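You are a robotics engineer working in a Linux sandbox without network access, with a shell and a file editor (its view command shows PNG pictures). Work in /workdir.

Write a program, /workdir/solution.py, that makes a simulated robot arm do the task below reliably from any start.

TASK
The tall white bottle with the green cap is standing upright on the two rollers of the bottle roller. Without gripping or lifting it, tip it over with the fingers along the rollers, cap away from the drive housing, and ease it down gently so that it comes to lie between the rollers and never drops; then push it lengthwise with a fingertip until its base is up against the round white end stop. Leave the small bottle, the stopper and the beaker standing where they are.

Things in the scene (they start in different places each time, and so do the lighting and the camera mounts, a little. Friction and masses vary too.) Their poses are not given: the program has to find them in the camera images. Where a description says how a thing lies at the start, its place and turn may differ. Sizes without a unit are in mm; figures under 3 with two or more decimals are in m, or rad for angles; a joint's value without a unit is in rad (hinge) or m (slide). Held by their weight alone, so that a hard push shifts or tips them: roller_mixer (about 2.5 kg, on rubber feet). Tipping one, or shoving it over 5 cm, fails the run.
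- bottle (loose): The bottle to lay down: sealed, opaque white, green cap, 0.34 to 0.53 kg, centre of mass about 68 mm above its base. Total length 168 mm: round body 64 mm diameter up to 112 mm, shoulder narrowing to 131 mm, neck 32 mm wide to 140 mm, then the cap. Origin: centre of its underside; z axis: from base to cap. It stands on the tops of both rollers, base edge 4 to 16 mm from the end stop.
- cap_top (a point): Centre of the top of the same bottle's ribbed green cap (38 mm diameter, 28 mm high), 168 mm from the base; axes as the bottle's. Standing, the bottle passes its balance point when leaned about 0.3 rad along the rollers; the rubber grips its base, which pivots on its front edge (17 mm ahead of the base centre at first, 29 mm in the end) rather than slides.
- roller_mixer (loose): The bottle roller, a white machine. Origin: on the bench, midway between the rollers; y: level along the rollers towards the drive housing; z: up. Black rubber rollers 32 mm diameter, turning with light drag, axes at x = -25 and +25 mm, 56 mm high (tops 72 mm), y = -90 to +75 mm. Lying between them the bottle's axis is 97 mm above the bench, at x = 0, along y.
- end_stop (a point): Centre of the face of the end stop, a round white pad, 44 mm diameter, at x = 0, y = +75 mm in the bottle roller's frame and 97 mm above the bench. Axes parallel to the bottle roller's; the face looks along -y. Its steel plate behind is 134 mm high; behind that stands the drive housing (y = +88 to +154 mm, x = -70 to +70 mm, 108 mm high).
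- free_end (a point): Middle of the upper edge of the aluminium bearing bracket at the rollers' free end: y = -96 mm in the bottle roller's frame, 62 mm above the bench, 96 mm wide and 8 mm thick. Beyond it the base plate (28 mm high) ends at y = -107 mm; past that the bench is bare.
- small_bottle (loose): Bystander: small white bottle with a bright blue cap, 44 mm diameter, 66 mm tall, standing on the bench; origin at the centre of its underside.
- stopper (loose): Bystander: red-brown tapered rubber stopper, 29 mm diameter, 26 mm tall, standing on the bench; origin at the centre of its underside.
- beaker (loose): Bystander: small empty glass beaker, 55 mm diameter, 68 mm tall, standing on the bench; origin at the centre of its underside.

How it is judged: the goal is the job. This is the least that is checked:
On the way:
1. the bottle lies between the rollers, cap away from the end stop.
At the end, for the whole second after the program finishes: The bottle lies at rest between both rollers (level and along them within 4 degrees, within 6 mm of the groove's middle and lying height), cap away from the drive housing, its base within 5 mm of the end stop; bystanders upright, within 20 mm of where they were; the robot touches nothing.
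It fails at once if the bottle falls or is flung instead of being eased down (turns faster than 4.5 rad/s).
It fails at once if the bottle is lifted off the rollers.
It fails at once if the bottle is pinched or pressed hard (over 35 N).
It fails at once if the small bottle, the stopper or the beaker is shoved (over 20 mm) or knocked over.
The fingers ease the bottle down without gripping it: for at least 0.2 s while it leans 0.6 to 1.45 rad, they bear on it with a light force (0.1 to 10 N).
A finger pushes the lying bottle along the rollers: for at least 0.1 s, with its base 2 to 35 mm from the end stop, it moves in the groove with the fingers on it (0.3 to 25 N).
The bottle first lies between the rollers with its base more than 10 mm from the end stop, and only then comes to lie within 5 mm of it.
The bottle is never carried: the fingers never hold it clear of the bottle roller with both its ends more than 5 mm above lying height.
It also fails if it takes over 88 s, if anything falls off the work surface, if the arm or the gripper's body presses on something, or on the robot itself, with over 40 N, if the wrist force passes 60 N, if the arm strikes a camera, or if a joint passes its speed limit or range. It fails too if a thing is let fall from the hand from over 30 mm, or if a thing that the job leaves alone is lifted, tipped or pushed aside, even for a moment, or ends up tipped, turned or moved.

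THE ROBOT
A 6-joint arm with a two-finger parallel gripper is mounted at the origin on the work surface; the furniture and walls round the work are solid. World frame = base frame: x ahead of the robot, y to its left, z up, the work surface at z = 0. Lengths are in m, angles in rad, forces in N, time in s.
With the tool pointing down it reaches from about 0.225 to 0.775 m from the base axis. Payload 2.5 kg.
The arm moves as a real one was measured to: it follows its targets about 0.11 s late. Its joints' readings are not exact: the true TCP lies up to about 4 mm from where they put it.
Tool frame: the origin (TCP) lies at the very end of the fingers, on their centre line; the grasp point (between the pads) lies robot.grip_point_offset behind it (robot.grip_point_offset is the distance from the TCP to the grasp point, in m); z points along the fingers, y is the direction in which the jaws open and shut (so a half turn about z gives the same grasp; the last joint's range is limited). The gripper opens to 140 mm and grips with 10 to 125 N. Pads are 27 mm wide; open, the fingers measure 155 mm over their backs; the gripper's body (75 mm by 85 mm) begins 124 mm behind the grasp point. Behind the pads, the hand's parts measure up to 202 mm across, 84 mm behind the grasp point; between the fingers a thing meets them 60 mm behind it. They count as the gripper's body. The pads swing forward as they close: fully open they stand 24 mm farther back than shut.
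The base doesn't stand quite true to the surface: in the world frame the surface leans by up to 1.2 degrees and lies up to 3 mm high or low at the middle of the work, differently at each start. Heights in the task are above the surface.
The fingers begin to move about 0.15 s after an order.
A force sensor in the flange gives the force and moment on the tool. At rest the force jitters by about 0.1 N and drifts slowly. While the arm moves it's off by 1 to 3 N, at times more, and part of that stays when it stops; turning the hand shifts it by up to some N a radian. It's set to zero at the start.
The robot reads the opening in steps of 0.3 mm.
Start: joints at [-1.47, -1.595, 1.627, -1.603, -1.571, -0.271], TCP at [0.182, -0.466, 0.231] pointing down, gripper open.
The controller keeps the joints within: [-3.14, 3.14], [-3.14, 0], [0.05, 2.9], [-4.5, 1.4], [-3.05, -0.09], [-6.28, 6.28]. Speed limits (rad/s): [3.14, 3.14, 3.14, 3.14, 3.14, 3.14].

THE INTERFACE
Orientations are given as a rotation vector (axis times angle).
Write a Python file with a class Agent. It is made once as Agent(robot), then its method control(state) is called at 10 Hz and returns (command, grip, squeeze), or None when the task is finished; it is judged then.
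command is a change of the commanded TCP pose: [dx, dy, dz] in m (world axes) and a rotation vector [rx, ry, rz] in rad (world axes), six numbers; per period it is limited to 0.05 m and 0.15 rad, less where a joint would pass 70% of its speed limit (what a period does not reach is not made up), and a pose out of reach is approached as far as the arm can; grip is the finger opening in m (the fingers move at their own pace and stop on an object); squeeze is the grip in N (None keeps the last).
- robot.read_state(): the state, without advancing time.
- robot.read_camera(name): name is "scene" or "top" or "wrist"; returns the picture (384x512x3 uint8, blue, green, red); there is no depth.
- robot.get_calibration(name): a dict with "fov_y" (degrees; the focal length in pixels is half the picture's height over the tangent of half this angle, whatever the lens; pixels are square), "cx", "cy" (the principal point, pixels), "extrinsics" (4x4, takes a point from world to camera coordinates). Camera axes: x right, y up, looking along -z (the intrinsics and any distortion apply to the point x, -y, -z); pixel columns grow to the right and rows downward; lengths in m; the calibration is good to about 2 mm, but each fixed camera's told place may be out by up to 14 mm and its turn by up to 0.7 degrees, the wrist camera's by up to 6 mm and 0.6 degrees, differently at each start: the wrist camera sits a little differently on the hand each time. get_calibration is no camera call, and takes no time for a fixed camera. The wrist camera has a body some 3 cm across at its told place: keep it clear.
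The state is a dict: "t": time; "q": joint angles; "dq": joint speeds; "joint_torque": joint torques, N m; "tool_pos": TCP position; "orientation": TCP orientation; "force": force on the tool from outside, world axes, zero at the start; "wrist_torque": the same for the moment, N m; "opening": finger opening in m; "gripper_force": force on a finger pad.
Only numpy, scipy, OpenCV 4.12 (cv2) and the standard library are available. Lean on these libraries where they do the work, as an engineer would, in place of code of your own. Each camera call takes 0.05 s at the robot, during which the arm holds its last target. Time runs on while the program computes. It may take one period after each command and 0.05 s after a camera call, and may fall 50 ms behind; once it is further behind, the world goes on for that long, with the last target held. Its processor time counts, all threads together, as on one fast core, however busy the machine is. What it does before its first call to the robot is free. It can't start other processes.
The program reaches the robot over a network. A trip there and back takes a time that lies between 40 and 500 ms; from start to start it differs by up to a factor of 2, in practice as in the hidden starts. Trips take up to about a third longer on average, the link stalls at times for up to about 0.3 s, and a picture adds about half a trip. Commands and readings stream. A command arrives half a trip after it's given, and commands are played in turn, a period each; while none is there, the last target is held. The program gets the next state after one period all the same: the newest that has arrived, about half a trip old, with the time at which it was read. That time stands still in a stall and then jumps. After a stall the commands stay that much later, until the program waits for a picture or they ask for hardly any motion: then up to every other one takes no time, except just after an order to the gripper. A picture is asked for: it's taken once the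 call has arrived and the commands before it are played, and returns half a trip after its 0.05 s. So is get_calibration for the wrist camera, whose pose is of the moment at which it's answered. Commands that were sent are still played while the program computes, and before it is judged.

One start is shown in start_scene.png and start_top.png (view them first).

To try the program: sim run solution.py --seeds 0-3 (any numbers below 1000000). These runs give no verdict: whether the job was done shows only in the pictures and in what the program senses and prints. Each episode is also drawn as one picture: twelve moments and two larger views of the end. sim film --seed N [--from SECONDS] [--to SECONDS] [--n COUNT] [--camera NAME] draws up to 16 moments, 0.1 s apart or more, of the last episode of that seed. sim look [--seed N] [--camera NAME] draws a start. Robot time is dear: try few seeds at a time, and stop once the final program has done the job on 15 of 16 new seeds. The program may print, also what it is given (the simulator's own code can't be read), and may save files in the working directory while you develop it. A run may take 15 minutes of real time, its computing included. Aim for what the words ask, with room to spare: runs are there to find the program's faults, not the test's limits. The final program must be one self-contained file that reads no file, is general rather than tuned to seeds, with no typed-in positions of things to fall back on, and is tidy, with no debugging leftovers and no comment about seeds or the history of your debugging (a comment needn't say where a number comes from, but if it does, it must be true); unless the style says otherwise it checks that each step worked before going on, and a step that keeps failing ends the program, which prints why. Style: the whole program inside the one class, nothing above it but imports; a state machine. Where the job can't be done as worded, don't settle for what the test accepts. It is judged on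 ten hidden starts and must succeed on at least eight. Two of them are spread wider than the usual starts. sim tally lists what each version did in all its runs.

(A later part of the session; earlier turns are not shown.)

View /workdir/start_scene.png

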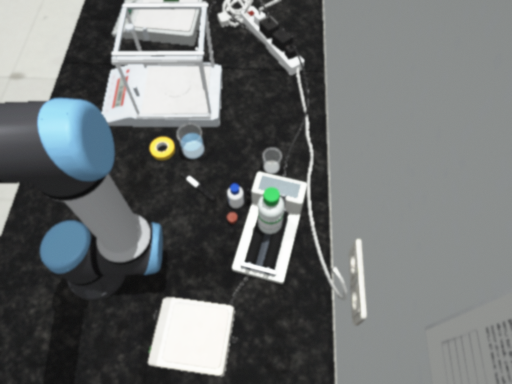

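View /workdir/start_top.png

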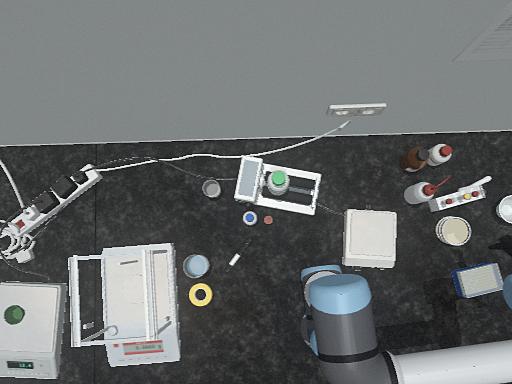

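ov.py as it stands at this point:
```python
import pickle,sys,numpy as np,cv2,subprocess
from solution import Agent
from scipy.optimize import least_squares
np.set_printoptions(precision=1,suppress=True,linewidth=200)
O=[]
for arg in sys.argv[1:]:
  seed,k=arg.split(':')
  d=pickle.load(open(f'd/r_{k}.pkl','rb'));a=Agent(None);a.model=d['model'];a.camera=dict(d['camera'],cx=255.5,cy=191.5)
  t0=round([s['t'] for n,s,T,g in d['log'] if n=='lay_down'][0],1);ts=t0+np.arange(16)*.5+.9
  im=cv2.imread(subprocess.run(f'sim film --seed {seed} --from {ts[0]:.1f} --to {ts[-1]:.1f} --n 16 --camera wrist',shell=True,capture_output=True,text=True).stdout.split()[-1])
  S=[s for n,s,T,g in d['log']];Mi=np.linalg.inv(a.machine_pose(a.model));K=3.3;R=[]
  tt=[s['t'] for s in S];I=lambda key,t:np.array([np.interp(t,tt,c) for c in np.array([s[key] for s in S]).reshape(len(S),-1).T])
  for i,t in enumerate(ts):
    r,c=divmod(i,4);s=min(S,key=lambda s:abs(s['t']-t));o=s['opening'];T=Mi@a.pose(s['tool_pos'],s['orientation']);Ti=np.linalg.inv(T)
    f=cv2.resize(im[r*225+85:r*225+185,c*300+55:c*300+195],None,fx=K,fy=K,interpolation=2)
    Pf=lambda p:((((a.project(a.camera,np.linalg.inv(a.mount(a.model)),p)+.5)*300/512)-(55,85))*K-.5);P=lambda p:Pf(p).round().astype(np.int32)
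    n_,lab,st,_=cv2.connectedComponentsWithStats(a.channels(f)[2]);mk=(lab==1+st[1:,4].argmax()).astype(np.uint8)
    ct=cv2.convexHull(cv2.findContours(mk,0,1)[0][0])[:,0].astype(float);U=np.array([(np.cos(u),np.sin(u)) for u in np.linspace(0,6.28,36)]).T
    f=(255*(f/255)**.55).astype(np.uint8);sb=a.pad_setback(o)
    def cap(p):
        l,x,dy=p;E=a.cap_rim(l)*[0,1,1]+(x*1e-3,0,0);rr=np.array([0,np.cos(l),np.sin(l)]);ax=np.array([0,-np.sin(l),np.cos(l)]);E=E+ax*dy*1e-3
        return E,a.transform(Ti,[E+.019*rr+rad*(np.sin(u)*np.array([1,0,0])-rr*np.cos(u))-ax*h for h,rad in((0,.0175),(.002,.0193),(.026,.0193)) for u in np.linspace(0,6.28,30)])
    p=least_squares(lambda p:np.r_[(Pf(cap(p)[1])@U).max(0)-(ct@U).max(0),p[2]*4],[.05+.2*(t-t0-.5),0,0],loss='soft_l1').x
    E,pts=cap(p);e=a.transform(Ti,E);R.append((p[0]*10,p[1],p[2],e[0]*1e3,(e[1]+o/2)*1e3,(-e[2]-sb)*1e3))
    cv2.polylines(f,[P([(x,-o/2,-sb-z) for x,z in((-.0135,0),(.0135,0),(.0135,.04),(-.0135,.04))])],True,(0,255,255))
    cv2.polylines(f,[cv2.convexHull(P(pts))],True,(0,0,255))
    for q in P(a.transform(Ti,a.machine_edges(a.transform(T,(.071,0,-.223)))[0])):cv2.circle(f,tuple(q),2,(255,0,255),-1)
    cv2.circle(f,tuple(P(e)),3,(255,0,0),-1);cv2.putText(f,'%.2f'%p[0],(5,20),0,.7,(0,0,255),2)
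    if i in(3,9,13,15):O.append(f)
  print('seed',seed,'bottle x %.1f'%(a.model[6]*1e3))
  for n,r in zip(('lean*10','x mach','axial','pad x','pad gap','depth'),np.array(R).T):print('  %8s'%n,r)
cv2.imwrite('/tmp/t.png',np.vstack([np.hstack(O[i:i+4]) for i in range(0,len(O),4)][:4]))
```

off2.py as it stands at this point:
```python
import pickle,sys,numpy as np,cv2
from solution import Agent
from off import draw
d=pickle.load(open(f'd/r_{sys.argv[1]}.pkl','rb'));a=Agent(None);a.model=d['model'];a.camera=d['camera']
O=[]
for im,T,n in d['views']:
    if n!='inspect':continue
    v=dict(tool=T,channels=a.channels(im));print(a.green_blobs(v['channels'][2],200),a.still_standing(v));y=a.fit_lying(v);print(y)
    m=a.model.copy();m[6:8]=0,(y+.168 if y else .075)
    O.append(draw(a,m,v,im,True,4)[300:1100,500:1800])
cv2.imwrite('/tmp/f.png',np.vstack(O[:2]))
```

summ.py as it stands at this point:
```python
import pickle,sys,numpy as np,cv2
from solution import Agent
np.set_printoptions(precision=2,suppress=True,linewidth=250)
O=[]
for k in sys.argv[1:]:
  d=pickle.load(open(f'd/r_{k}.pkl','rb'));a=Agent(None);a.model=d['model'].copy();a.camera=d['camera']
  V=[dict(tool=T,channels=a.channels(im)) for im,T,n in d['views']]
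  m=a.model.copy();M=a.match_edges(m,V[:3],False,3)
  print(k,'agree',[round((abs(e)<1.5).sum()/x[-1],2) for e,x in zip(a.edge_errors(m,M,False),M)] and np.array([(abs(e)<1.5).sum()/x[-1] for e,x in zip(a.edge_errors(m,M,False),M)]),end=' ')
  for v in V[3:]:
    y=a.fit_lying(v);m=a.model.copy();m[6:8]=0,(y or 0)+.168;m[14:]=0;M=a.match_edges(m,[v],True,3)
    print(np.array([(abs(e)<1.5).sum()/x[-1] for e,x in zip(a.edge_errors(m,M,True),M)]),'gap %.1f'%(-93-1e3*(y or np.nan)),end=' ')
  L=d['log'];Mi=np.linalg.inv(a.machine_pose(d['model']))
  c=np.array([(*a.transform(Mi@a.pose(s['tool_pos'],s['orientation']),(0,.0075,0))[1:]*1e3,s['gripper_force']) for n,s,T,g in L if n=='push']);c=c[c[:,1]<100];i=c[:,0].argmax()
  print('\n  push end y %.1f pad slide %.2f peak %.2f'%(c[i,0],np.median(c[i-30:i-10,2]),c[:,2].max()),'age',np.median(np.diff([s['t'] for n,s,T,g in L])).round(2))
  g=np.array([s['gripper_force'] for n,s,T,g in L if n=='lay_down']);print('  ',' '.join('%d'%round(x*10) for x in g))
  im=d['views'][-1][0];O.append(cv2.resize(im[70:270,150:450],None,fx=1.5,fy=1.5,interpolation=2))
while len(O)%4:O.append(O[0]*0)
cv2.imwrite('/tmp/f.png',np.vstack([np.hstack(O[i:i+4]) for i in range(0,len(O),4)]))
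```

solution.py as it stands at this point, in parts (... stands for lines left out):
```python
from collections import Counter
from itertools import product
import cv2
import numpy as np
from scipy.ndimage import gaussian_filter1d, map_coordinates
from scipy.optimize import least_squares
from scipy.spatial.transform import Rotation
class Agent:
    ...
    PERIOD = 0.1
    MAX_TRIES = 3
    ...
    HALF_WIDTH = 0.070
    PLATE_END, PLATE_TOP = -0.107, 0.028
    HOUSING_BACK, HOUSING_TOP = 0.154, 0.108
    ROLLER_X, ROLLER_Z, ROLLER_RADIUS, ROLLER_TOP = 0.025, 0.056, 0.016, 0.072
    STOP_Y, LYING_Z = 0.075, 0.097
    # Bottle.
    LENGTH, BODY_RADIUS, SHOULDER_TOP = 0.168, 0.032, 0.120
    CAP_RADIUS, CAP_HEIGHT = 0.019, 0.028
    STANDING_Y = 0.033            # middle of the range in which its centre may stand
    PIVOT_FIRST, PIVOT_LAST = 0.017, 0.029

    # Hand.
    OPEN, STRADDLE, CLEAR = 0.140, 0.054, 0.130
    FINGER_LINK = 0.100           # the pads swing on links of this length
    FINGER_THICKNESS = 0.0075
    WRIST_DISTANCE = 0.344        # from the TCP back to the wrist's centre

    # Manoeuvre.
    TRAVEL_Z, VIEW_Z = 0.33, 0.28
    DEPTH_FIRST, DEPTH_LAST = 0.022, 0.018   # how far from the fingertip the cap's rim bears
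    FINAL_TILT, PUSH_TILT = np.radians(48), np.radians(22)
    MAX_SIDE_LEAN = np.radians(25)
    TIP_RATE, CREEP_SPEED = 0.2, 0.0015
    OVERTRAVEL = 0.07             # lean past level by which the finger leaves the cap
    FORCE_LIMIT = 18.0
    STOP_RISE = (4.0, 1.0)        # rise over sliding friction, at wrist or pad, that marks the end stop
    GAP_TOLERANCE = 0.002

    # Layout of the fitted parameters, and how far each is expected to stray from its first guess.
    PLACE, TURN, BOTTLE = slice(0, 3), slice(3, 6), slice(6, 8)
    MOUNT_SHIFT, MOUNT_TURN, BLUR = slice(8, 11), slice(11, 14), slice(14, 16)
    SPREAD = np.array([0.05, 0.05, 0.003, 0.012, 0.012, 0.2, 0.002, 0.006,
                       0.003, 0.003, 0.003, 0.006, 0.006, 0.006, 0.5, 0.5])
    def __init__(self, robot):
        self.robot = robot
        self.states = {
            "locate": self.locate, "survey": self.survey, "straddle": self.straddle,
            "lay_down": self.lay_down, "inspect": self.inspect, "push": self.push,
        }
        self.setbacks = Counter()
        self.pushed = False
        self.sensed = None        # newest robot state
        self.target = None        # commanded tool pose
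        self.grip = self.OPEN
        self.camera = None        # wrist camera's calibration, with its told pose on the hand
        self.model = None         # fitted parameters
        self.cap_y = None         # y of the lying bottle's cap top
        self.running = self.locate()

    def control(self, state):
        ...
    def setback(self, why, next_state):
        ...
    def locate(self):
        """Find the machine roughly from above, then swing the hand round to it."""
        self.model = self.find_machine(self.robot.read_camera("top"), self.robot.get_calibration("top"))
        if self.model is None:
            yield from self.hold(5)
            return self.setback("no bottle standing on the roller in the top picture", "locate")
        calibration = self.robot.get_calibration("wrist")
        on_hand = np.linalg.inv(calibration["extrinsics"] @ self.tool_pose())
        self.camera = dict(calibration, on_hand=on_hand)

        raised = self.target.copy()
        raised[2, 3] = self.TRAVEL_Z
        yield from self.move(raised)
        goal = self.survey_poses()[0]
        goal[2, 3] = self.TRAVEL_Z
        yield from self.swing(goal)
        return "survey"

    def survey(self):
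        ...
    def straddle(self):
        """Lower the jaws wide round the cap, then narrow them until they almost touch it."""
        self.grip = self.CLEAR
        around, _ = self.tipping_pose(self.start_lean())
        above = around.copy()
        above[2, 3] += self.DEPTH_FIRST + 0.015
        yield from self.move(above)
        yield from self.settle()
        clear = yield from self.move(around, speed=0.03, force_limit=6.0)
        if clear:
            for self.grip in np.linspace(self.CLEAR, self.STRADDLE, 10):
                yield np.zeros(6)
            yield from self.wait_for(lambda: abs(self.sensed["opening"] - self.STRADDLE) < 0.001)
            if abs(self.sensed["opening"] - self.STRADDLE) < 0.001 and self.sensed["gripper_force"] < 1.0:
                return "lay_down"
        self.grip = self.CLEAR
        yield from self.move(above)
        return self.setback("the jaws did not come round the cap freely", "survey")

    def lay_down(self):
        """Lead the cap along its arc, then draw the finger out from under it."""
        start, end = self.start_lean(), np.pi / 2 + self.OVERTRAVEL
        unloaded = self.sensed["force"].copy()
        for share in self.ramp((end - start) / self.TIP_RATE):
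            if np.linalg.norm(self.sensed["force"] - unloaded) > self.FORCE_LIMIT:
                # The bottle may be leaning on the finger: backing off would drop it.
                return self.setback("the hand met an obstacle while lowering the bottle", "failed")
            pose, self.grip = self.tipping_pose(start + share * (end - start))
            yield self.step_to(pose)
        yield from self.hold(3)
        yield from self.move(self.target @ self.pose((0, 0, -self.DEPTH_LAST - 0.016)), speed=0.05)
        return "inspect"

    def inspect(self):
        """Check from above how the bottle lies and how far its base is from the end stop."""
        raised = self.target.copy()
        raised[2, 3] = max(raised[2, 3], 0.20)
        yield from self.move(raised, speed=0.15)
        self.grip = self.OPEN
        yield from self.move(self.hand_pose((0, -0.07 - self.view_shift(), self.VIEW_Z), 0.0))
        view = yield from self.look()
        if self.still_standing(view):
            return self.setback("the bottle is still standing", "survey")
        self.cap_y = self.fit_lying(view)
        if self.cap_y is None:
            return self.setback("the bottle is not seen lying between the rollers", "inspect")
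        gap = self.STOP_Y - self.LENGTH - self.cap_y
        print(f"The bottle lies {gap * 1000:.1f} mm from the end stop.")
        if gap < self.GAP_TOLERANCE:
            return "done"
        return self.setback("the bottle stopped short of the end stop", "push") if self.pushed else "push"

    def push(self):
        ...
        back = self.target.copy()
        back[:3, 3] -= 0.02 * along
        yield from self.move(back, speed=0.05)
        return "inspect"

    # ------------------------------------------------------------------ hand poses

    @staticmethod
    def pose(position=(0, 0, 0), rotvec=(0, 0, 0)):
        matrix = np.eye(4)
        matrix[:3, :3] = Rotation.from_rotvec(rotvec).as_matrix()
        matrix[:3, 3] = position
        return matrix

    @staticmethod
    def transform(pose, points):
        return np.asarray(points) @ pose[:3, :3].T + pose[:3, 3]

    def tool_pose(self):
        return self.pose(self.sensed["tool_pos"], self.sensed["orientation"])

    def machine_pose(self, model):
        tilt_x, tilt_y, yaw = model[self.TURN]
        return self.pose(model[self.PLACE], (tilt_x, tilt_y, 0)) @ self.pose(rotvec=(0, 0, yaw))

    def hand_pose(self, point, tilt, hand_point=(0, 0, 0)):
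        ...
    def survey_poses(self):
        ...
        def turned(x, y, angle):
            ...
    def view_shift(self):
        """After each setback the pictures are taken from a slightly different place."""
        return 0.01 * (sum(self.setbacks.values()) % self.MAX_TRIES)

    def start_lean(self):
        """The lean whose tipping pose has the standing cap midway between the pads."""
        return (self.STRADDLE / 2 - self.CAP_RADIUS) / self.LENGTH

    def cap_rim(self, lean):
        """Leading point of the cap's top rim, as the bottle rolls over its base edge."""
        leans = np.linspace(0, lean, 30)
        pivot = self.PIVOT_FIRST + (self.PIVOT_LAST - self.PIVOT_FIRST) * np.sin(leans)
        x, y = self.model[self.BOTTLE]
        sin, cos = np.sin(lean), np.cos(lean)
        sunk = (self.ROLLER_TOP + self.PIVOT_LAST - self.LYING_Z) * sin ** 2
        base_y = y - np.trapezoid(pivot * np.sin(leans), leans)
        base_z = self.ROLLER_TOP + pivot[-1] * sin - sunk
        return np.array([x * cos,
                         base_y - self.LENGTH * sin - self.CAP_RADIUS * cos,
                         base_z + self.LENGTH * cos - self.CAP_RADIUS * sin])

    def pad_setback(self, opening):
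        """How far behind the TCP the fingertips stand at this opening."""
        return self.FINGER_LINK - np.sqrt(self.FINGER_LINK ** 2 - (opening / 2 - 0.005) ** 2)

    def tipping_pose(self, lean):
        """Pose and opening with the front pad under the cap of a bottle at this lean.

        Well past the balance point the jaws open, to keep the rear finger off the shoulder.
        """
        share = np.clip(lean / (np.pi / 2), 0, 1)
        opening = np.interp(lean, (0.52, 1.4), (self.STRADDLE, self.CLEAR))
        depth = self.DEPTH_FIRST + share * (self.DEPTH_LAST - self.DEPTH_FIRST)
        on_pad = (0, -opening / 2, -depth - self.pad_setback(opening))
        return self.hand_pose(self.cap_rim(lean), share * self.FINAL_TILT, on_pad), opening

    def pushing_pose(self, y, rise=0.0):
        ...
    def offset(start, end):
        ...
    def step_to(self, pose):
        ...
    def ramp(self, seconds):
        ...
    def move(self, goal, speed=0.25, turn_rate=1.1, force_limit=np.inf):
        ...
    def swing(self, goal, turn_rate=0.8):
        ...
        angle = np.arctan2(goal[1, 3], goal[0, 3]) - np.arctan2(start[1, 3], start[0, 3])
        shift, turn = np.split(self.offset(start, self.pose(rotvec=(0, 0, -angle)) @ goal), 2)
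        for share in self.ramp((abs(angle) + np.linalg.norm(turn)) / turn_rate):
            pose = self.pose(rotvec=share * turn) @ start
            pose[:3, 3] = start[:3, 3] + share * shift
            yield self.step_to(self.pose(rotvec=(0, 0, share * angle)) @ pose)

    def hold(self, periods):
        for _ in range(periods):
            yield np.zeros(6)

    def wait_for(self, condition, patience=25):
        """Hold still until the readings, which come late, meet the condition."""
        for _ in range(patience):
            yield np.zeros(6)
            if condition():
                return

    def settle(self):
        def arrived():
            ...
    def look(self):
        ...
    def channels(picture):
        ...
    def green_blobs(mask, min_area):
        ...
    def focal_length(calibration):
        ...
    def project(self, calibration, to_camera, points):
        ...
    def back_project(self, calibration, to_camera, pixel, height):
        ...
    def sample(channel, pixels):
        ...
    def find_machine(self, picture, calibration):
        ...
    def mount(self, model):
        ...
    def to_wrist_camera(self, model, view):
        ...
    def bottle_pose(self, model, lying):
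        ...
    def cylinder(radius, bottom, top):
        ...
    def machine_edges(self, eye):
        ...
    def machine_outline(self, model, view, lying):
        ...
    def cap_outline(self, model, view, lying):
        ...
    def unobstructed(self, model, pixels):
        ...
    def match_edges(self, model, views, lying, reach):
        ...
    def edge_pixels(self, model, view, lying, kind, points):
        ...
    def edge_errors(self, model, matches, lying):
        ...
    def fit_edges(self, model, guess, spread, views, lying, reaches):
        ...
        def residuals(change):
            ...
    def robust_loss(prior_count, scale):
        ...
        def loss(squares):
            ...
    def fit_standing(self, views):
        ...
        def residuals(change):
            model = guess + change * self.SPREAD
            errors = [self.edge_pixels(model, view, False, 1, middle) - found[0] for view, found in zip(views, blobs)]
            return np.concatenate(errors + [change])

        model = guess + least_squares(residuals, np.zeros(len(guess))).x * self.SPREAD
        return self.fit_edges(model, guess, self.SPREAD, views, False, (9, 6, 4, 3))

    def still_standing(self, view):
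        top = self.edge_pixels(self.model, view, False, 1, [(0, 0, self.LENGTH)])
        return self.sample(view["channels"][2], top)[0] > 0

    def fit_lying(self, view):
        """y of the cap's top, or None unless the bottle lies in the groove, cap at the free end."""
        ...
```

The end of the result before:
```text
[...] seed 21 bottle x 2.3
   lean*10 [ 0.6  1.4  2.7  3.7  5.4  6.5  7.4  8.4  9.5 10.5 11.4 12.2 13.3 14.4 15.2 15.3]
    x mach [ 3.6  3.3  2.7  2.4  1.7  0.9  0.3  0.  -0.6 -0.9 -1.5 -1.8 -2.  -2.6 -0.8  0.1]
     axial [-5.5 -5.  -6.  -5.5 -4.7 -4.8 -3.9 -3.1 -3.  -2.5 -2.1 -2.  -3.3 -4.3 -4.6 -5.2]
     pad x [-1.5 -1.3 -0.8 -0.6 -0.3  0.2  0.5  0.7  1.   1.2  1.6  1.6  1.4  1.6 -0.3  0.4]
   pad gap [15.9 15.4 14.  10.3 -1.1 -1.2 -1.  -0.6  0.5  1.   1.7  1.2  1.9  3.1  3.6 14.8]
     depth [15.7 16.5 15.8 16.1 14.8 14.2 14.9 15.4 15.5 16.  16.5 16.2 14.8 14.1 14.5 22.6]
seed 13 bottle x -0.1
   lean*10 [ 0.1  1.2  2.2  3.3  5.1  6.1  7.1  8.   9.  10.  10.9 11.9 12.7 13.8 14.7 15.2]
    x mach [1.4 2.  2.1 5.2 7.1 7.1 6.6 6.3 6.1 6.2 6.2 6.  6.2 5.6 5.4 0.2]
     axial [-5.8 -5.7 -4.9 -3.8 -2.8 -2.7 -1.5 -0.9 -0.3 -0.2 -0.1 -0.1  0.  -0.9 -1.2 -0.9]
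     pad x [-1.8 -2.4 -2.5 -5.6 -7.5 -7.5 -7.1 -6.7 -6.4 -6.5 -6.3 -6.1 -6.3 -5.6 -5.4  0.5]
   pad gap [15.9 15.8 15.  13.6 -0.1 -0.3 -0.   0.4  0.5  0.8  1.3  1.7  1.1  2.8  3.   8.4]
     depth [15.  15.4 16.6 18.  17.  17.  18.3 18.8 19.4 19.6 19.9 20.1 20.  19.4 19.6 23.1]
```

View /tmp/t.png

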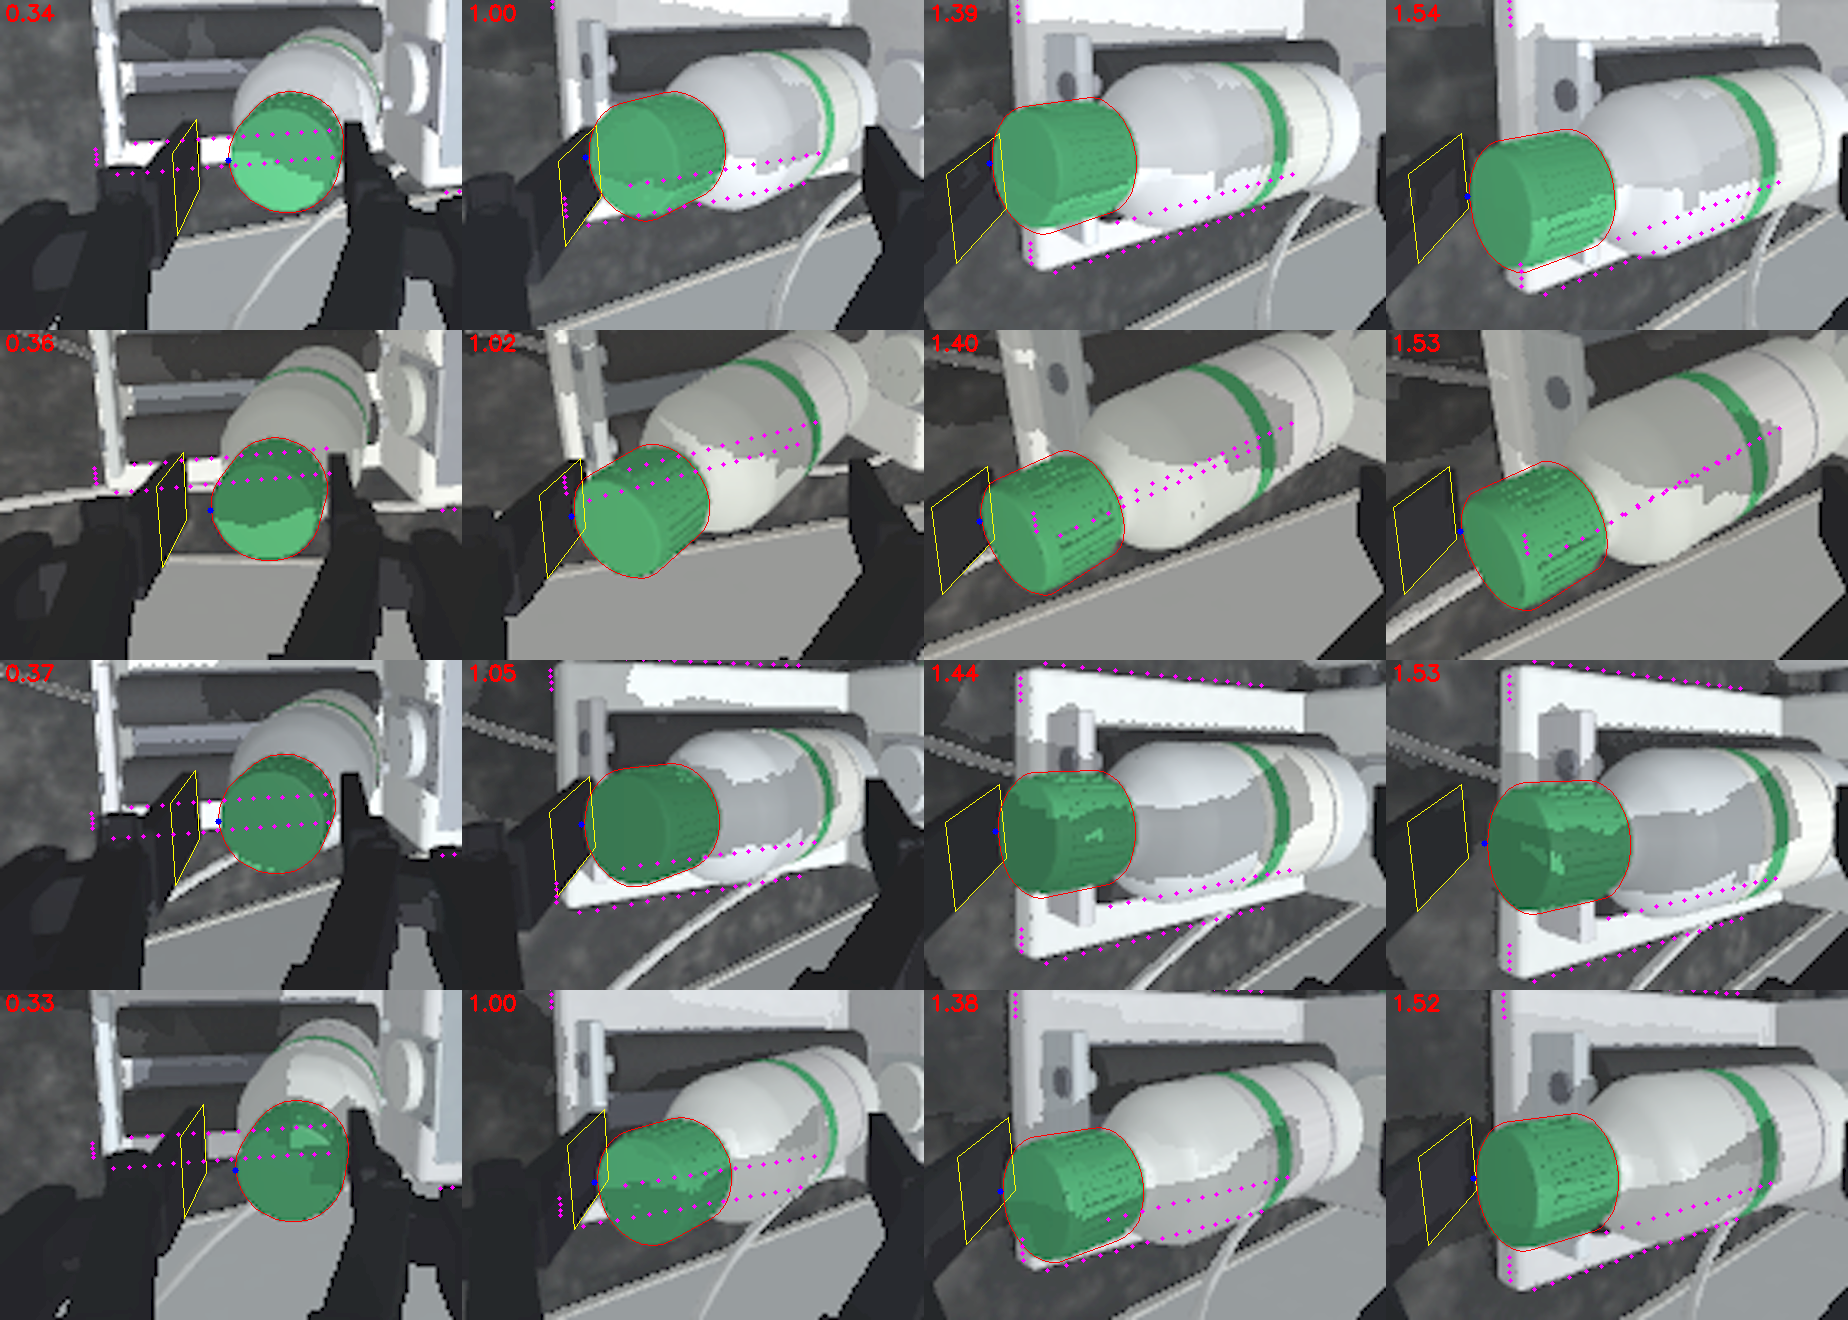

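```bash
cd /workdir; python3 ov.py 2:49136 20:26378 29:84052 14:40345 | grep -v -e axial -e gap; cat > base.py <<'E'
import pickle,sys,glob,numpy as np,cv2
from solution import Agent
np.set_printoptions(precision=2,suppress=True,linewidth=200)
O=[]
for seed,k in [(6,42458),(1,88630),(21,51380),(13,12023),(2,49136),(20,26378),(29,84052),(14,40345)]:
  d=pickle.load(open(f'd/r_{k}.pkl','rb'));a=Agent(None);a.model=m=d['model'];a.camera=d['camera']
  im,T,n=d['views'][0];v=dict(tool=T,channels=a.channels(im))
  Y,X=np.meshgrid(np.arange(-.04,.06,.00022),np.arange(-.05,.05,.00022));P=np.stack([X,Y,X*0+.074],-1)
  px=a.project(a.camera,a.to_wrist_camera(m,v),P).astype(np.float32);o=cv2.remap(im,px[...,0],px[...,1],cv2.INTER_CUBIC)
  for u in np.linspace(0,6.28,60):cv2.circle(o,(int((m[7]+.032*np.sin(u)+.04)/.00022),int((m[6]+.032*np.cos(u)+.05)/.00022)),1,(0,0,255),-1)
  cv2.putText(o,'%d x %.1f roll %.3f'%(seed,m[6]*1e3,m[4]),(5,25),0,.7,(0,0,255),2);O.append(o)
cv2.imwrite('/tmp/f.png',np.vstack([np.hstack(O[:4]),np.hstack(O[4:])]))
E
python3 base.py
```

View /tmp/f.png

```text
seed 2 bottle x 1.6
   lean*10 [ 0.6  1.8  2.9  4.4  5.8  6.9  7.9  9.1 10.1 11.2 12.2 13.3 14.4 15.4 15.6 15.6]
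    x mach [ 2.3  1.7  1.2  1.2  1.2  0.1 -0.4 -1.  -1.8 -2.2 -2.7 -2.9 -3.1 -2.1 -1.3 -1.6]
     pad x [-0.9 -0.4  0.  -0.1 -0.3  0.5  0.9  1.1  1.9  2.2  2.7  2.9  2.9  2.   2.3  2.7]
     depth [15.1 14.5 15.2 14.8 14.9 15.5 15.3 15.1 16.1 16.3 17.4 17.4 17.5 18.  23.1 17.8]
seed 20 bottle x -0.5
   lean*10 [ 0.5  1.5  2.5  4.1  5.5  6.5  7.5  8.4  9.3 10.3 11.3 12.2 13.2 14.2 15.2 15.3]
    x mach [ 0.4  0.2 -0.1 -0.7 -0.5  0.  -0.2 -0.7 -0.9 -1.1 -1.5 -2.  -2.7 -2.8 -2.4 -1.9]
     pad x [-0.6 -0.4 -0.1  0.4  0.2 -0.4 -0.2  0.4  0.6  0.8  1.2  1.7  2.4  2.5  2.1  1.9]
     depth [14.3 14.8 15.7 14.4 14.8 15.1 16.1 17.7 18.2 18.  18.7 19.  18.  18.1 17.8 24.4]
seed 29 bottle x 0.6
   lean*10 [ 0.4  1.4  2.4  3.6  5.3  6.3  7.3  8.2  9.2 10.2 11.1 12.  13.  14.  15.  15.2]
    x mach [ 1.2  1.5  1.3  3.5  6.   5.7  5.1  4.6  4.8  4.8  4.8  4.9  4.1  4.   3.5 -0.5]
     pad x [-0.5 -0.8 -0.6 -2.8 -5.4 -5.1 -4.6 -4.1 -4.4 -4.4 -4.4 -4.5 -3.7 -3.6 -3.1  1.9]
     depth [15.5 16.3 17.4 18.5 18.3 18.9 19.4 19.7 19.8 20.  20.1 20.  20.3 20.4 20.6 26.3]
seed 14 bottle x 1.1
   lean*10 [ 0.5  1.5  2.6  4.   5.5  6.5  7.5  8.4  9.4 10.3 11.3 12.2 13.2 14.2 15.2 15.3]
    x mach [ 1.8  1.9  1.   0.4 -0.1  0.  -0.4 -1.6 -2.4 -3.1 -3.8 -4.4 -4.8 -5.5 -5.4 -4.5]
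     pad x [-0.7 -0.8  0.1  0.7  1.1  0.9  1.3  2.2  2.9  3.4  3.9  4.3  4.6  5.   4.8  2.8]
     depth [16.1 16.2 16.6 15.9 15.9 16.2 16.8 18.3 19.1 19.3 19.6 20.3 20.2 20.7 20.4 26.8]
```

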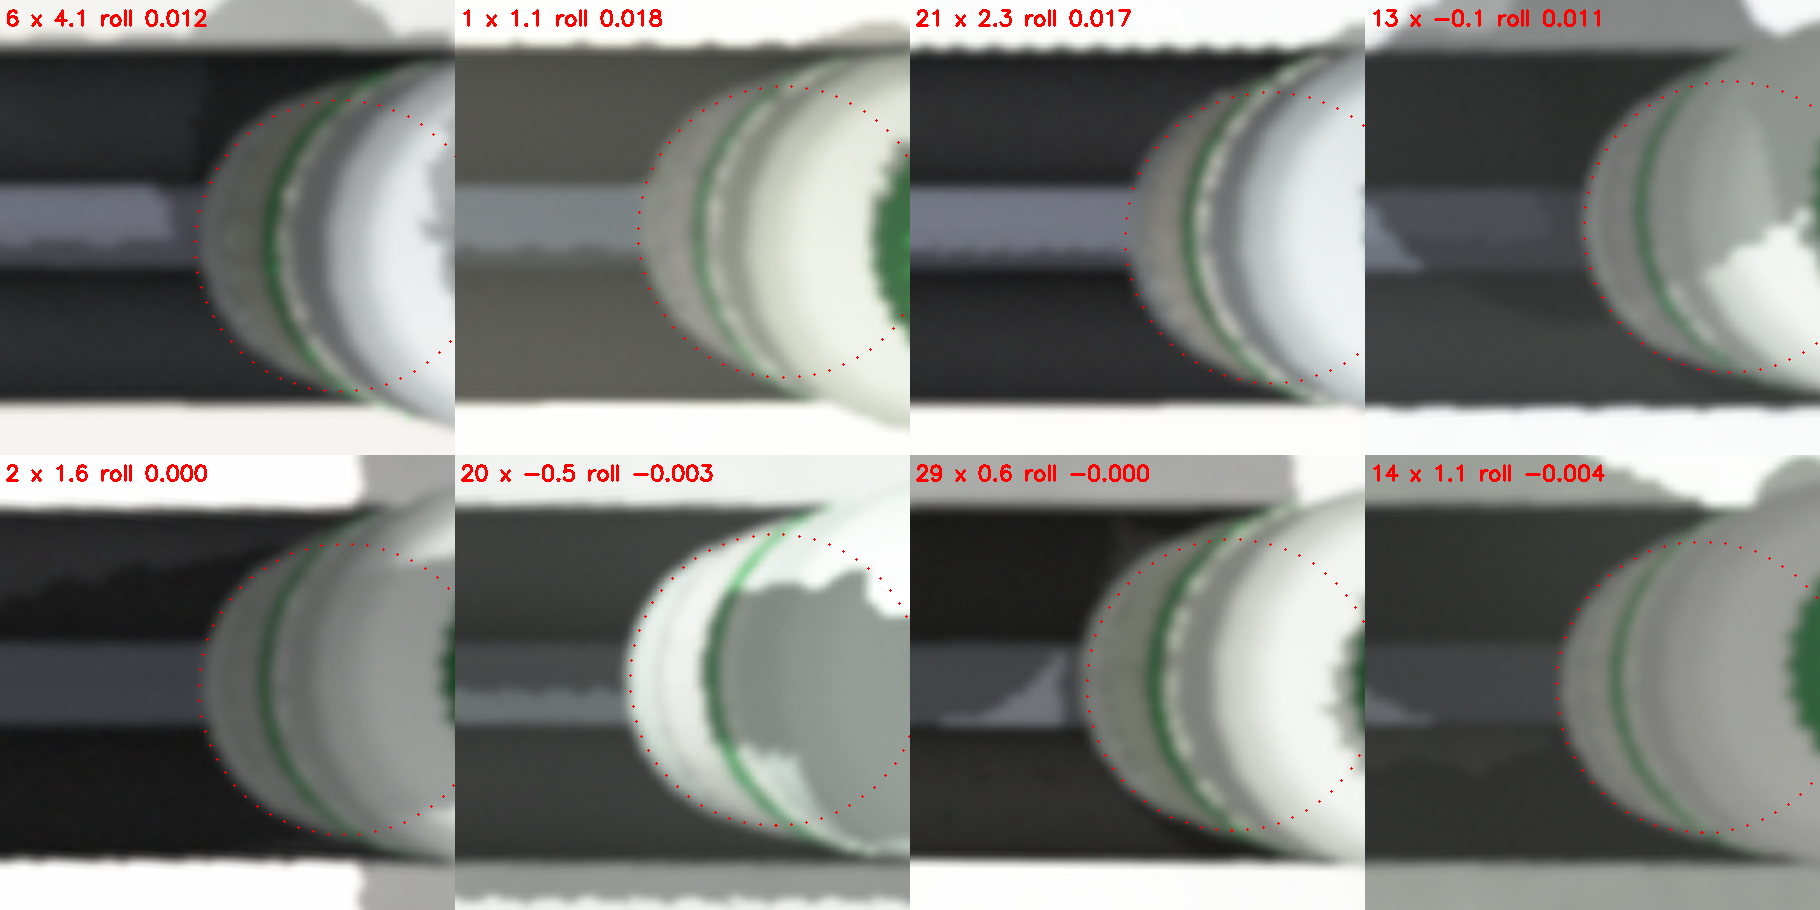

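```bash
cd /workdir; cat > exp.py <<'E'

Dev=Agent
class Agent(Dev):
    def arc(s,a,b,rate,dx):
        for share in s.ramp(abs(b-a)/rate):
            pose,s.grip=s.tipping_pose(a+share*(b-a));pose[:3,3]+=dx*s.machine_pose(s.model)[:3,0]
            yield s.step_to(pose)
    def off(s,lean):
        v=yield from s.look()
        mid=s.cap_rim(lean)+.019*np.array([0,np.cos(lean),np.sin(lean)])-.014*np.array([0,-np.sin(lean),np.cos(lean)])
        mid=s.transform(np.linalg.inv(v['tool'])@s.machine_pose(s.model),mid)
        p=s.back_project(s.camera,np.linalg.inv(s.mount(s.model)),s.green_blobs(v['channels'][2],600)[0],mid[2])
        return (p[0]*1e3).round(1),((p-mid)[1]*1e3).round(1)
    def lay_down(s):
        l0=s.start_lean()
        for rate in (.2,.2,.6,.2):
            a=yield from s.off(0)
            yield from s.arc(l0,.52,rate,0)
            b=yield from s.off(.52)
            yield from s.arc(.52,l0,.25,0)
            print('rate',rate,'standing',*a,'leaning',*b)
        print((yield from s.off(0)))
        return 'done'
E
cat solution.py devtail.py exp.py | sed "s#d/r_%d#d/e_%d#" > dev.py; sim run dev.py --seeds 6,13
```

```text
seed 6: ran (39.78 s, 0.29 s of it while the program computed)
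  peaks (forces smoothed over 0.04 s; joint_speed as a share of its limit): {'wrist_N': 1.97, 'joint_speed': 0.34}
  printed:
    0.0 locate 
    3.0 survey 
    10.4 straddle [ 0.495  -0.0204 -0.0006  0.0025  0.0125 -0.0905  0.0041  0.035  -0.0011  0.0014  0.0009  0.0029 -0.0009 -0.0077  0.054  -0.308 ]
    14.4 lay_down 
    rate 0.2 standing -2.5 -0.8 leaning 4.4 -1.9
    rate 0.2 standing -2.1 1.7 leaning 4.9 -1.7
    rate 0.6 standing -1.8 3.3 leaning 5.3 -1.7
    rate 0.2 standing -1.4 3.8 leaning 3.7 -1.6
    (np.float64(-1.0), np.float64(4.2))
    saved 42458
seed 13: ran (40.58 s, 0.28 s of it while the program computed)
  peaks (forces smoothed over 0.04 s; joint_speed as a share of its limit): {'wrist_N': 1.32, 'joint_speed': 0.34}
  printed:
    0.0 locate 
    3.1 survey 
    10.5 straddle [ 0.5098  0.033  -0.0024  0.0106  0.0109 -0.137  -0.0001  0.0402 -0.0019  0.0016  0.0029 -0.0047  0.0052 -0.0014  0.0493 -0.3212]
    14.7 lay_down 
    rate 0.2 standing -2.1 -0.8 leaning -8.9 -1.7
    rate 0.2 standing -2.5 -0.7 leaning -7.5 -1.8
    rate 0.6 standing -2.8 -0.6 leaning -7.0 -1.8
    rate 0.2 standing -3.4 -0.6 leaning -5.4 -1.9
    (np.float64(-4.0), np.float64(-0.0))
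    saved 12023
seed 6 drawn, picture: /workdir/pics/film_15_6.png
seed 13 drawn, picture: /workdir/pics/film_15_13.png
2 run
```

```bash
cd /workdir; python3 - <<'E'
s=open('solution.py').read()
def rep(a,b):
    global s
    assert s.count(a)==1,a
    s=s.replace(a,b)
a=s.index('    def lay_down(self):');b=s.index('    def inspect(')
s=s[:a]+'''    def tip(self):
        """Tip the bottle past its balance point and check that the front pad has it squarely.

        The cap swerves on the way, much the same each time. If it lands near the pad's edge,
        the bottle is stood up again and tipped anew with the hand shifted to meet it.
        """
        upright = self.start_lean()
        yield from self.move(self.tipping_pose(upright, self.hand_x)[0], speed=0.03)
        before = self.cap_on_hand((yield from self.look()), 0.0)
        if before is None or abs(before[1]) > self.STRADDLE / 2 - self.CAP_RADIUS:
            yield from self.leave_cap()
            return self.setback("the cap is not seen between the pads", "survey")
        if not (yield from self.sweep(upright, self.HANDOVER, self.hand_x)):
            return self.setback("the hand met an obstacle while tipping the bottle", "failed")

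        after = self.cap_on_hand((yield from self.look()), self.HANDOVER)
        if after is None or abs(after[1]) > self.STRADDLE / 2 - self.CAP_RADIUS:
            yield from self.sweep(self.HANDOVER, upright, self.hand_x)
            yield from self.leave_cap()
            return self.setback("the cap did not come to rest on the front pad", "survey")
        swerve = before[0] - after[0]
        cap_x = self.model[self.BOTTLE][0] + swerve
        self.off_centre = cap_x - self.hand_x
        print(f"The cap rests {abs(self.off_centre) * 1000:.1f} mm from the middle of the pad.")
        off_centre = "the cap landed too near the pad's edge"
        if abs(self.off_centre) < (self.OFF_CENTRE_LIMIT if self.setbacks[off_centre] else self.OFF_CENTRE_AIM):
            return "lower"
        yield from self.sweep(self.HANDOVER, upright, self.hand_x)
        self.hand_x = self.model[self.BOTTLE][0] + np.clip(0.8 * swerve, -self.OFF_CENTRE_LIMIT, self.OFF_CENTRE_LIMIT)
        return self.setback(off_centre, "tip")

    def lower(self):
        """Ease the cap down, steering it over the groove, then draw the finger out from under it."""
        if not (yield from self.sweep(self.HANDOVER, np.pi / 2 + self.OVERTRAVEL, -0.7 * self.off_centre)):
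            return self.setback("the hand met an obstacle while lowering the bottle", "failed")
        yield from self.hold(3)
        yield from self.move(self.target @ self.pose((0, 0, -self.DEPTH_LAST - 0.016)), speed=0.05)
        return "inspect"

'''+s[b:]
rep('''            "lay_down": self.lay_down, "inspect"''','''            "tip": self.tip, "lower": self.lower, "inspect"''')
a=s.index('        self.grip = self.CLEAR\n        around');b=s.index('    def tip(self)')
s=s[:a]+'''        self.grip, self.hand_x = self.CLEAR, self.model[self.BOTTLE][0]
        around, _ = self.tipping_pose(self.start_lean(), self.hand_x)
        yield from self.move(self.at_height(around, self.VIEW_Z - 0.025))
        yield from self.settle()
        if (yield from self.move(around, speed=0.03, force_limit=6.0)):
            for opening in np.linspace(self.CLEAR, self.STRADDLE, 10):
                self.grip = opening
                yield from self.hold(1)
            narrowed = yield from self.wait_for(lambda: abs(self.sensed["opening"] - self.STRADDLE) < 0.001)
            if narrowed and self.sensed["gripper_force"] < 1.0:
                return "tip"
        yield from self.leave_cap()
        return self.setback("the jaws did not come round the cap freely", "survey")

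'''+s[b:]
rep('''            if condition():
                return

''','''            if condition():
                return True
        return False

''')
rep('''        raised = self.target.copy()
        raised[2, 3] = self.TRAVEL_Z
        yield from self.move(raised)
        goal = self.survey_poses()[0]
        goal[2, 3] = self.TRAVEL_Z
        yield from self.swing(goal)
''','''        yield from self.move(self.at_height(self.target, self.TRAVEL_Z))
        yield from self.swing(self.at_height(self.survey_poses()[0], self.TRAVEL_Z))
''')
rep('''        raised = self.target.copy()
        raised[2, 3] = max(raised[2, 3], 0.20)
        yield from self.move(raised, speed=0.15)
''','''        yield from self.move(self.at_height(self.target, max(self.target[2, 3], self.CLEAR_Z)), speed=0.15)
''')
rep("TRAVEL_Z, VIEW_Z = 0.33, 0.28","TRAVEL_Z, VIEW_Z, CLEAR_Z = 0.33, 0.28, 0.20")
rep('''    def tool_pose(self):''','''    @staticmethod
    def at_height(pose, z):
        pose = pose.copy()
        pose[2, 3] = z
        return pose

    def tool_pose(self):''')
rep('''    def cap_rim(self, lean):
        """Leading point of the cap's top rim, as the bottle rolls over its base edge."""''','''    def cap_point(self, lean, ahead, below_top):
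        """A point of the cap, over the groove's middle, as the bottle rolls over its base edge."""''')
rep('''        x, y = self.model[self.BOTTLE]
        sin, cos''','''        sin, cos''')
rep("base_y = y - np.trap","base_y = self.model[self.BOTTLE][1] - np.trap")
rep('''        return np.array([x * cos,
                         base_y - self.LENGTH * sin - self.CAP_RADIUS * cos,
                         base_z + self.LENGTH * cos - self.CAP_RADIUS * sin])''','''        height = self.LENGTH - below_top
        return np.array([0.0, base_y - height * sin - ahead * cos, base_z + height * cos - ahead * sin])''')
rep("def tipping_pose(self, lean):","def tipping_pose(self, lean, x):")
rep("Well past the balance point the jaws open","After the hand-over the jaws open")
rep("(0.52, 1.4), (self","(self.HANDOVER, 1.1), (self")
rep("        return self.hand_pose(self.cap_rim(lean), share","        rim = self.cap_point(lean, self.CAP_RADIUS, 0.0) + (x, 0, 0)\n        return self.hand_pose(rim, share")
rep('''    def hold(self, periods):''','''    def sweep(self, start, end, end_x):
        """Follow the cap's arc from one lean to another, moving sideways to end_x on the way.

        Stops where it is and returns False at a hard contact: backing off could drop the bottle.
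        """
        start_x, unloaded = self.hand_x, self.sensed["force"].copy()
        for share in self.ramp(abs(end - start) / self.TIP_RATE):
            if np.linalg.norm(self.sensed["force"] - unloaded) > self.FORCE_LIMIT:
                return False
            self.hand_x = np.interp(share, (0, 0.6), (start_x, end_x))
            pose, self.grip = self.tipping_pose(start + share * (end - start), self.hand_x)
            yield self.step_to(pose)
        return True

    def leave_cap(self):
        self.grip = self.CLEAR
        yield from self.hold(4)
        yield from self.move(self.at_height(self.target, self.VIEW_Z), speed=0.1)

    def hold(self, periods):''')
rep('''    def still_standing(''','''    def cap_on_hand(self, view, lean):
        """Where the cap is across the pads, and how far along the jaws from where it should be
        at this lean (tool x and y). None if it is not seen."""
        blobs = self.green_blobs(view["channels"][2], 600)
        if not blobs:
            return None
        to_tool = np.linalg.inv(view["tool"]) @ self.machine_pose(self.model)
        expected = self.transform(to_tool, self.cap_point(lean, 0.0, self.CAP_HEIGHT / 2))
        seen = self.back_project(self.camera, np.linalg.inv(self.mount(self.model)), blobs[0], expected[2])
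        return seen[0], seen[1] - expected[1]

    def still_standing(''')
rep('''        self.cap_y = None ''','''        self.hand_x = None        # x at which the pads' middle follows the cap
        self.off_centre = None    # x of the leaning cap, from the pads' middle
        self.cap_y = None ''')
rep('''    OVERTRAVEL = 0.07 ''','''    HANDOVER = 0.52               # lean by which the bottle rests on the front pad
    OFF_CENTRE_AIM, OFF_CENTRE_LIMIT = 0.0045, 0.009
    OVERTRAVEL = 0.07 ''')
rep("0.140, 0.054, 0.130","0.140, 0.054, 0.124")
open('solution.py','w').write(s)
from solution import Agent
import numpy as np,cv2
a=Agent(None);a.model=np.zeros(16);a.model[7]=.033
prof=np.array([(32,0),(32,112),(29,120),(23,127),(16,131),(16,138),(19.5,139),(19.5,168)],np.float32);prof=np.r_[prof,prof[::-1]*[-1,1]].astype(np.float32)
for l in [.4,.52,.6,.7,1.1,1.4,1.57,1.64]:
  out=[]
  for dz in (-.004,0,.004):
    T,o=a.tipping_pose(l,0);lb=min(l,np.pi/2);E=a.cap_point(lb,.019,0)
    ax=np.array([0,-np.sin(lb),np.cos(lb)]);rr=np.array([0,np.cos(lb),np.sin(lb)])
    p=a.transform(T,[(0,o/2,-a.pad_setback(o)-k) for k in (0,.01,.02,.03)])+[0,0,dz]-E
    out.append(min(-cv2.pointPolygonTest(prof,(float(q@rr*1e3-19),float(q@ax*1e3+168)),True) for q in p))
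  print(round(l,2),round(o,3),np.round(out,1))
E
sed -i "s/a.cap_rim(l)/a.cap_point(l,.019,0)/; s/if n=='lay_down'\]\[0\],1);ts=t0+np.arange(16)\*.5+.9/if n=='lower'][0],1);ts=t0+np.arange(16)*.4/; s/\[.05+.2\*(t-t0-.5),0,0\]/[.5+.2*max(t-t0-.5,0),0,0]/" ov.py
sed -i "s/n=='lay_down'/n=='lower'/; s/for v in V\[3:\]:/for v in [v for v,x in zip(V,d['views']) if x[2]=='inspect']:/" summ.py
cat solution.py devtail.py > dev.py;  sim run dev.py --seeds 6,13 | tee out.txt;  python3 summ.py $(awk '/saved/{print $2}' out.txt); python3 ov.py 6:42458 13:12023
```

```text
0.4 0.054 [ 8.7 10.8 12.2]
0.52 0.054 [ 5.7  9.6 11. ]
0.6 0.064 [ 8.8 12.7 16.6]
0.7 0.076 [14.2 17.7 21.2]
1.1 0.124 [44.  47.6 51.2]
1.4 0.124 [32.3 36.3 40.2]
1.57 0.124 [25.1 29.1 33.1]
1.64 0.124 [13.5 17.5 21.5]
seed 6: ran (52.93 s, 0.27 s of it while the program computed)
  peaks (forces smoothed over 0.04 s; joint_speed as a share of its limit): {'wrist_N': 5.73, 'joint_speed': 0.34}
  printed:
    0.0 locate 
    3.0 survey 
    10.4 straddle [ 0.495  -0.0204 -0.0006  0.0025  0.0125 -0.0905  0.0041  0.035  -0.0011  0.0014  0.0009  0.0029 -0.0009 -0.0077  0.054  -0.308 ]
    14.6 tip 
    The cap rests 7.5 mm from the middle of the pad.
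    Trying again: the cap landed too near the pad's edge.
    The cap rests 1.2 mm from the middle of the pad.
    26.6 lower 
    34.0 inspect 
    The bottle lies 62.5 mm from the end stop.
    37.0 push 
    48.8 inspect 
    The bottle lies -1.0 mm from the end stop.
    saved 42458
seed 13: ran (53.91 s, 0.28 s of it while the program computed)
  peaks (forces smoothed over 0.04 s; joint_speed as a share of its limit): {'wrist_N': 5.55, 'joint_speed': 0.34}
  printed:
    0.0 locate 
    3.1 survey 
    10.5 straddle [ 0.5098  0.033  -0.0024  0.0106  0.0109 -0.137  -0.0001  0.0402 -0.0019  0.0016  0.0029 -0.0047  0.0052 -0.0014  0.0493 -0.3212]
    14.8 tip 
    The cap rests 6.7 mm from the middle of the pad.
    Trying again: the cap landed too near the pad's edge.
    The cap rests 0.9 mm from the middle of the pad.
    27.2 lower 
    34.7 inspect 
    The bottle lies 57.4 mm from the end stop.
    37.6 push 
    49.7 inspect 
    The bottle lies -1.3 mm from the end stop.
    saved 12023
seed 6 drawn, picture: /workdir/pics/film_17_6.png
seed 13 drawn, picture: /workdir/pics/film_17_13.png
2 run
42458 agree [1.   0.88 0.99 1.   0.95 0.93] [1. 1.] gap 62.8 [1.   0.96] gap -0.9 
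  push end y -92.0 pad slide 1.17 peak 2.52 age 0.1
   2 2 2 2 2 2 2 1 1 1 2 2 3 3 3 4 4 4 4 4 4 5 5 5 5 5 5 5 5 6 6 6 6 6 5 5 5 5 5 5 5 5 5 5 5 6 5 6 6 6 6 6 6 6 6 6 6 3 0 0 0 0 0 0 0 0 0 0 0 0 0 0 0 0 0
12023 agree [1.   0.9  0.99 1.   0.92 0.95] [1.   0.71] gap 57.8 [1.   0.71] gap -1.1 
  push end y -91.3 pad slide 1.01 peak 2.84 age 0.1
   2 2 2 1 1 1 3 5 4 4 6 6 2 2 2 2 2 2 2 2 2 3 3 3 3 5 3 3 4 3 3 5 4 4 4 4 4 4 4 4 4 4 4 5 4 4 4 4 5 5 5 5 5 5 5 5 5 0 0 0 0 0 0 0 0 0 0 0 0 0 0 0 0 0 0
seed 6 bottle x 4.1
   lean*10 [ 5.3  5.4  6.2  6.8  7.7  8.5  9.1 10.  10.6 11.5 12.3 13.  13.7 14.3 15.2 15.4]
    x mach [-2.3 -2.2 -2.3 -2.7 -3.  -3.5 -3.7 -4.1 -4.3 -4.6 -4.6 -4.7 -4.7 -4.6 -4.1 -1.2]
     axial [-3.7 -3.5 -3.6 -2.5 -2.5 -1.5 -0.4 -0.6 -0.2 -0.3 -0.4 -0.6 -0.5 -0.6 -0.5 -1.3]
     pad x [-0.2 -0.2  0.2  0.8  1.5  2.4  2.8  3.7  4.1  4.8  5.   5.   5.1  4.9  4.6  2.3]
   pad gap [-0.  -0.7  1.  -0.   1.2  1.6  0.8  2.6  1.8  2.7  2.9  3.   3.2  3.3  3.8 11.5]
     depth [15.9 16.  16.  16.7 16.8 17.7 18.5 18.8 18.8 18.9 18.8 18.6 18.8 18.7 19.3 24.8]
seed 13 bottle x -0.1
   lean*10 [ 5.3  5.4  6.   6.8  7.5  8.3  9.   9.8 10.5 11.3 12.1 12.9 13.6 14.4 15.2 15.3]
    x mach [ 5.8  5.8  5.2  4.6  3.7  3.   2.5  1.9  0.7 -0.1 -0.5 -0.6 -0.4 -0.5 -0.6 -0. ]
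     axial [-3.2 -3.1 -2.2 -1.7 -1.  -0.4 -0.3 -0.2 -0.5 -1.  -1.1 -1.1 -1.2 -0.9 -1.3 -1.2]
     pad x [-0.8 -0.9 -0.8 -0.7 -0.4 -0.2 -0.2 -0.1  0.6  0.7  0.9  1.   0.8  1.   1.1  1.6]
   pad gap [-0.2 -0.2 -0.1  0.1  0.3  0.6  0.8  0.9  2.1  2.4  2.5  2.7  2.8  3.1  3.1 11.3]
     depth [16.2 16.2 16.9 17.3 17.8 18.4 18.5 18.6 18.5 18.2 18.1 18.1 18.1 18.6 18.2 24.9]
```

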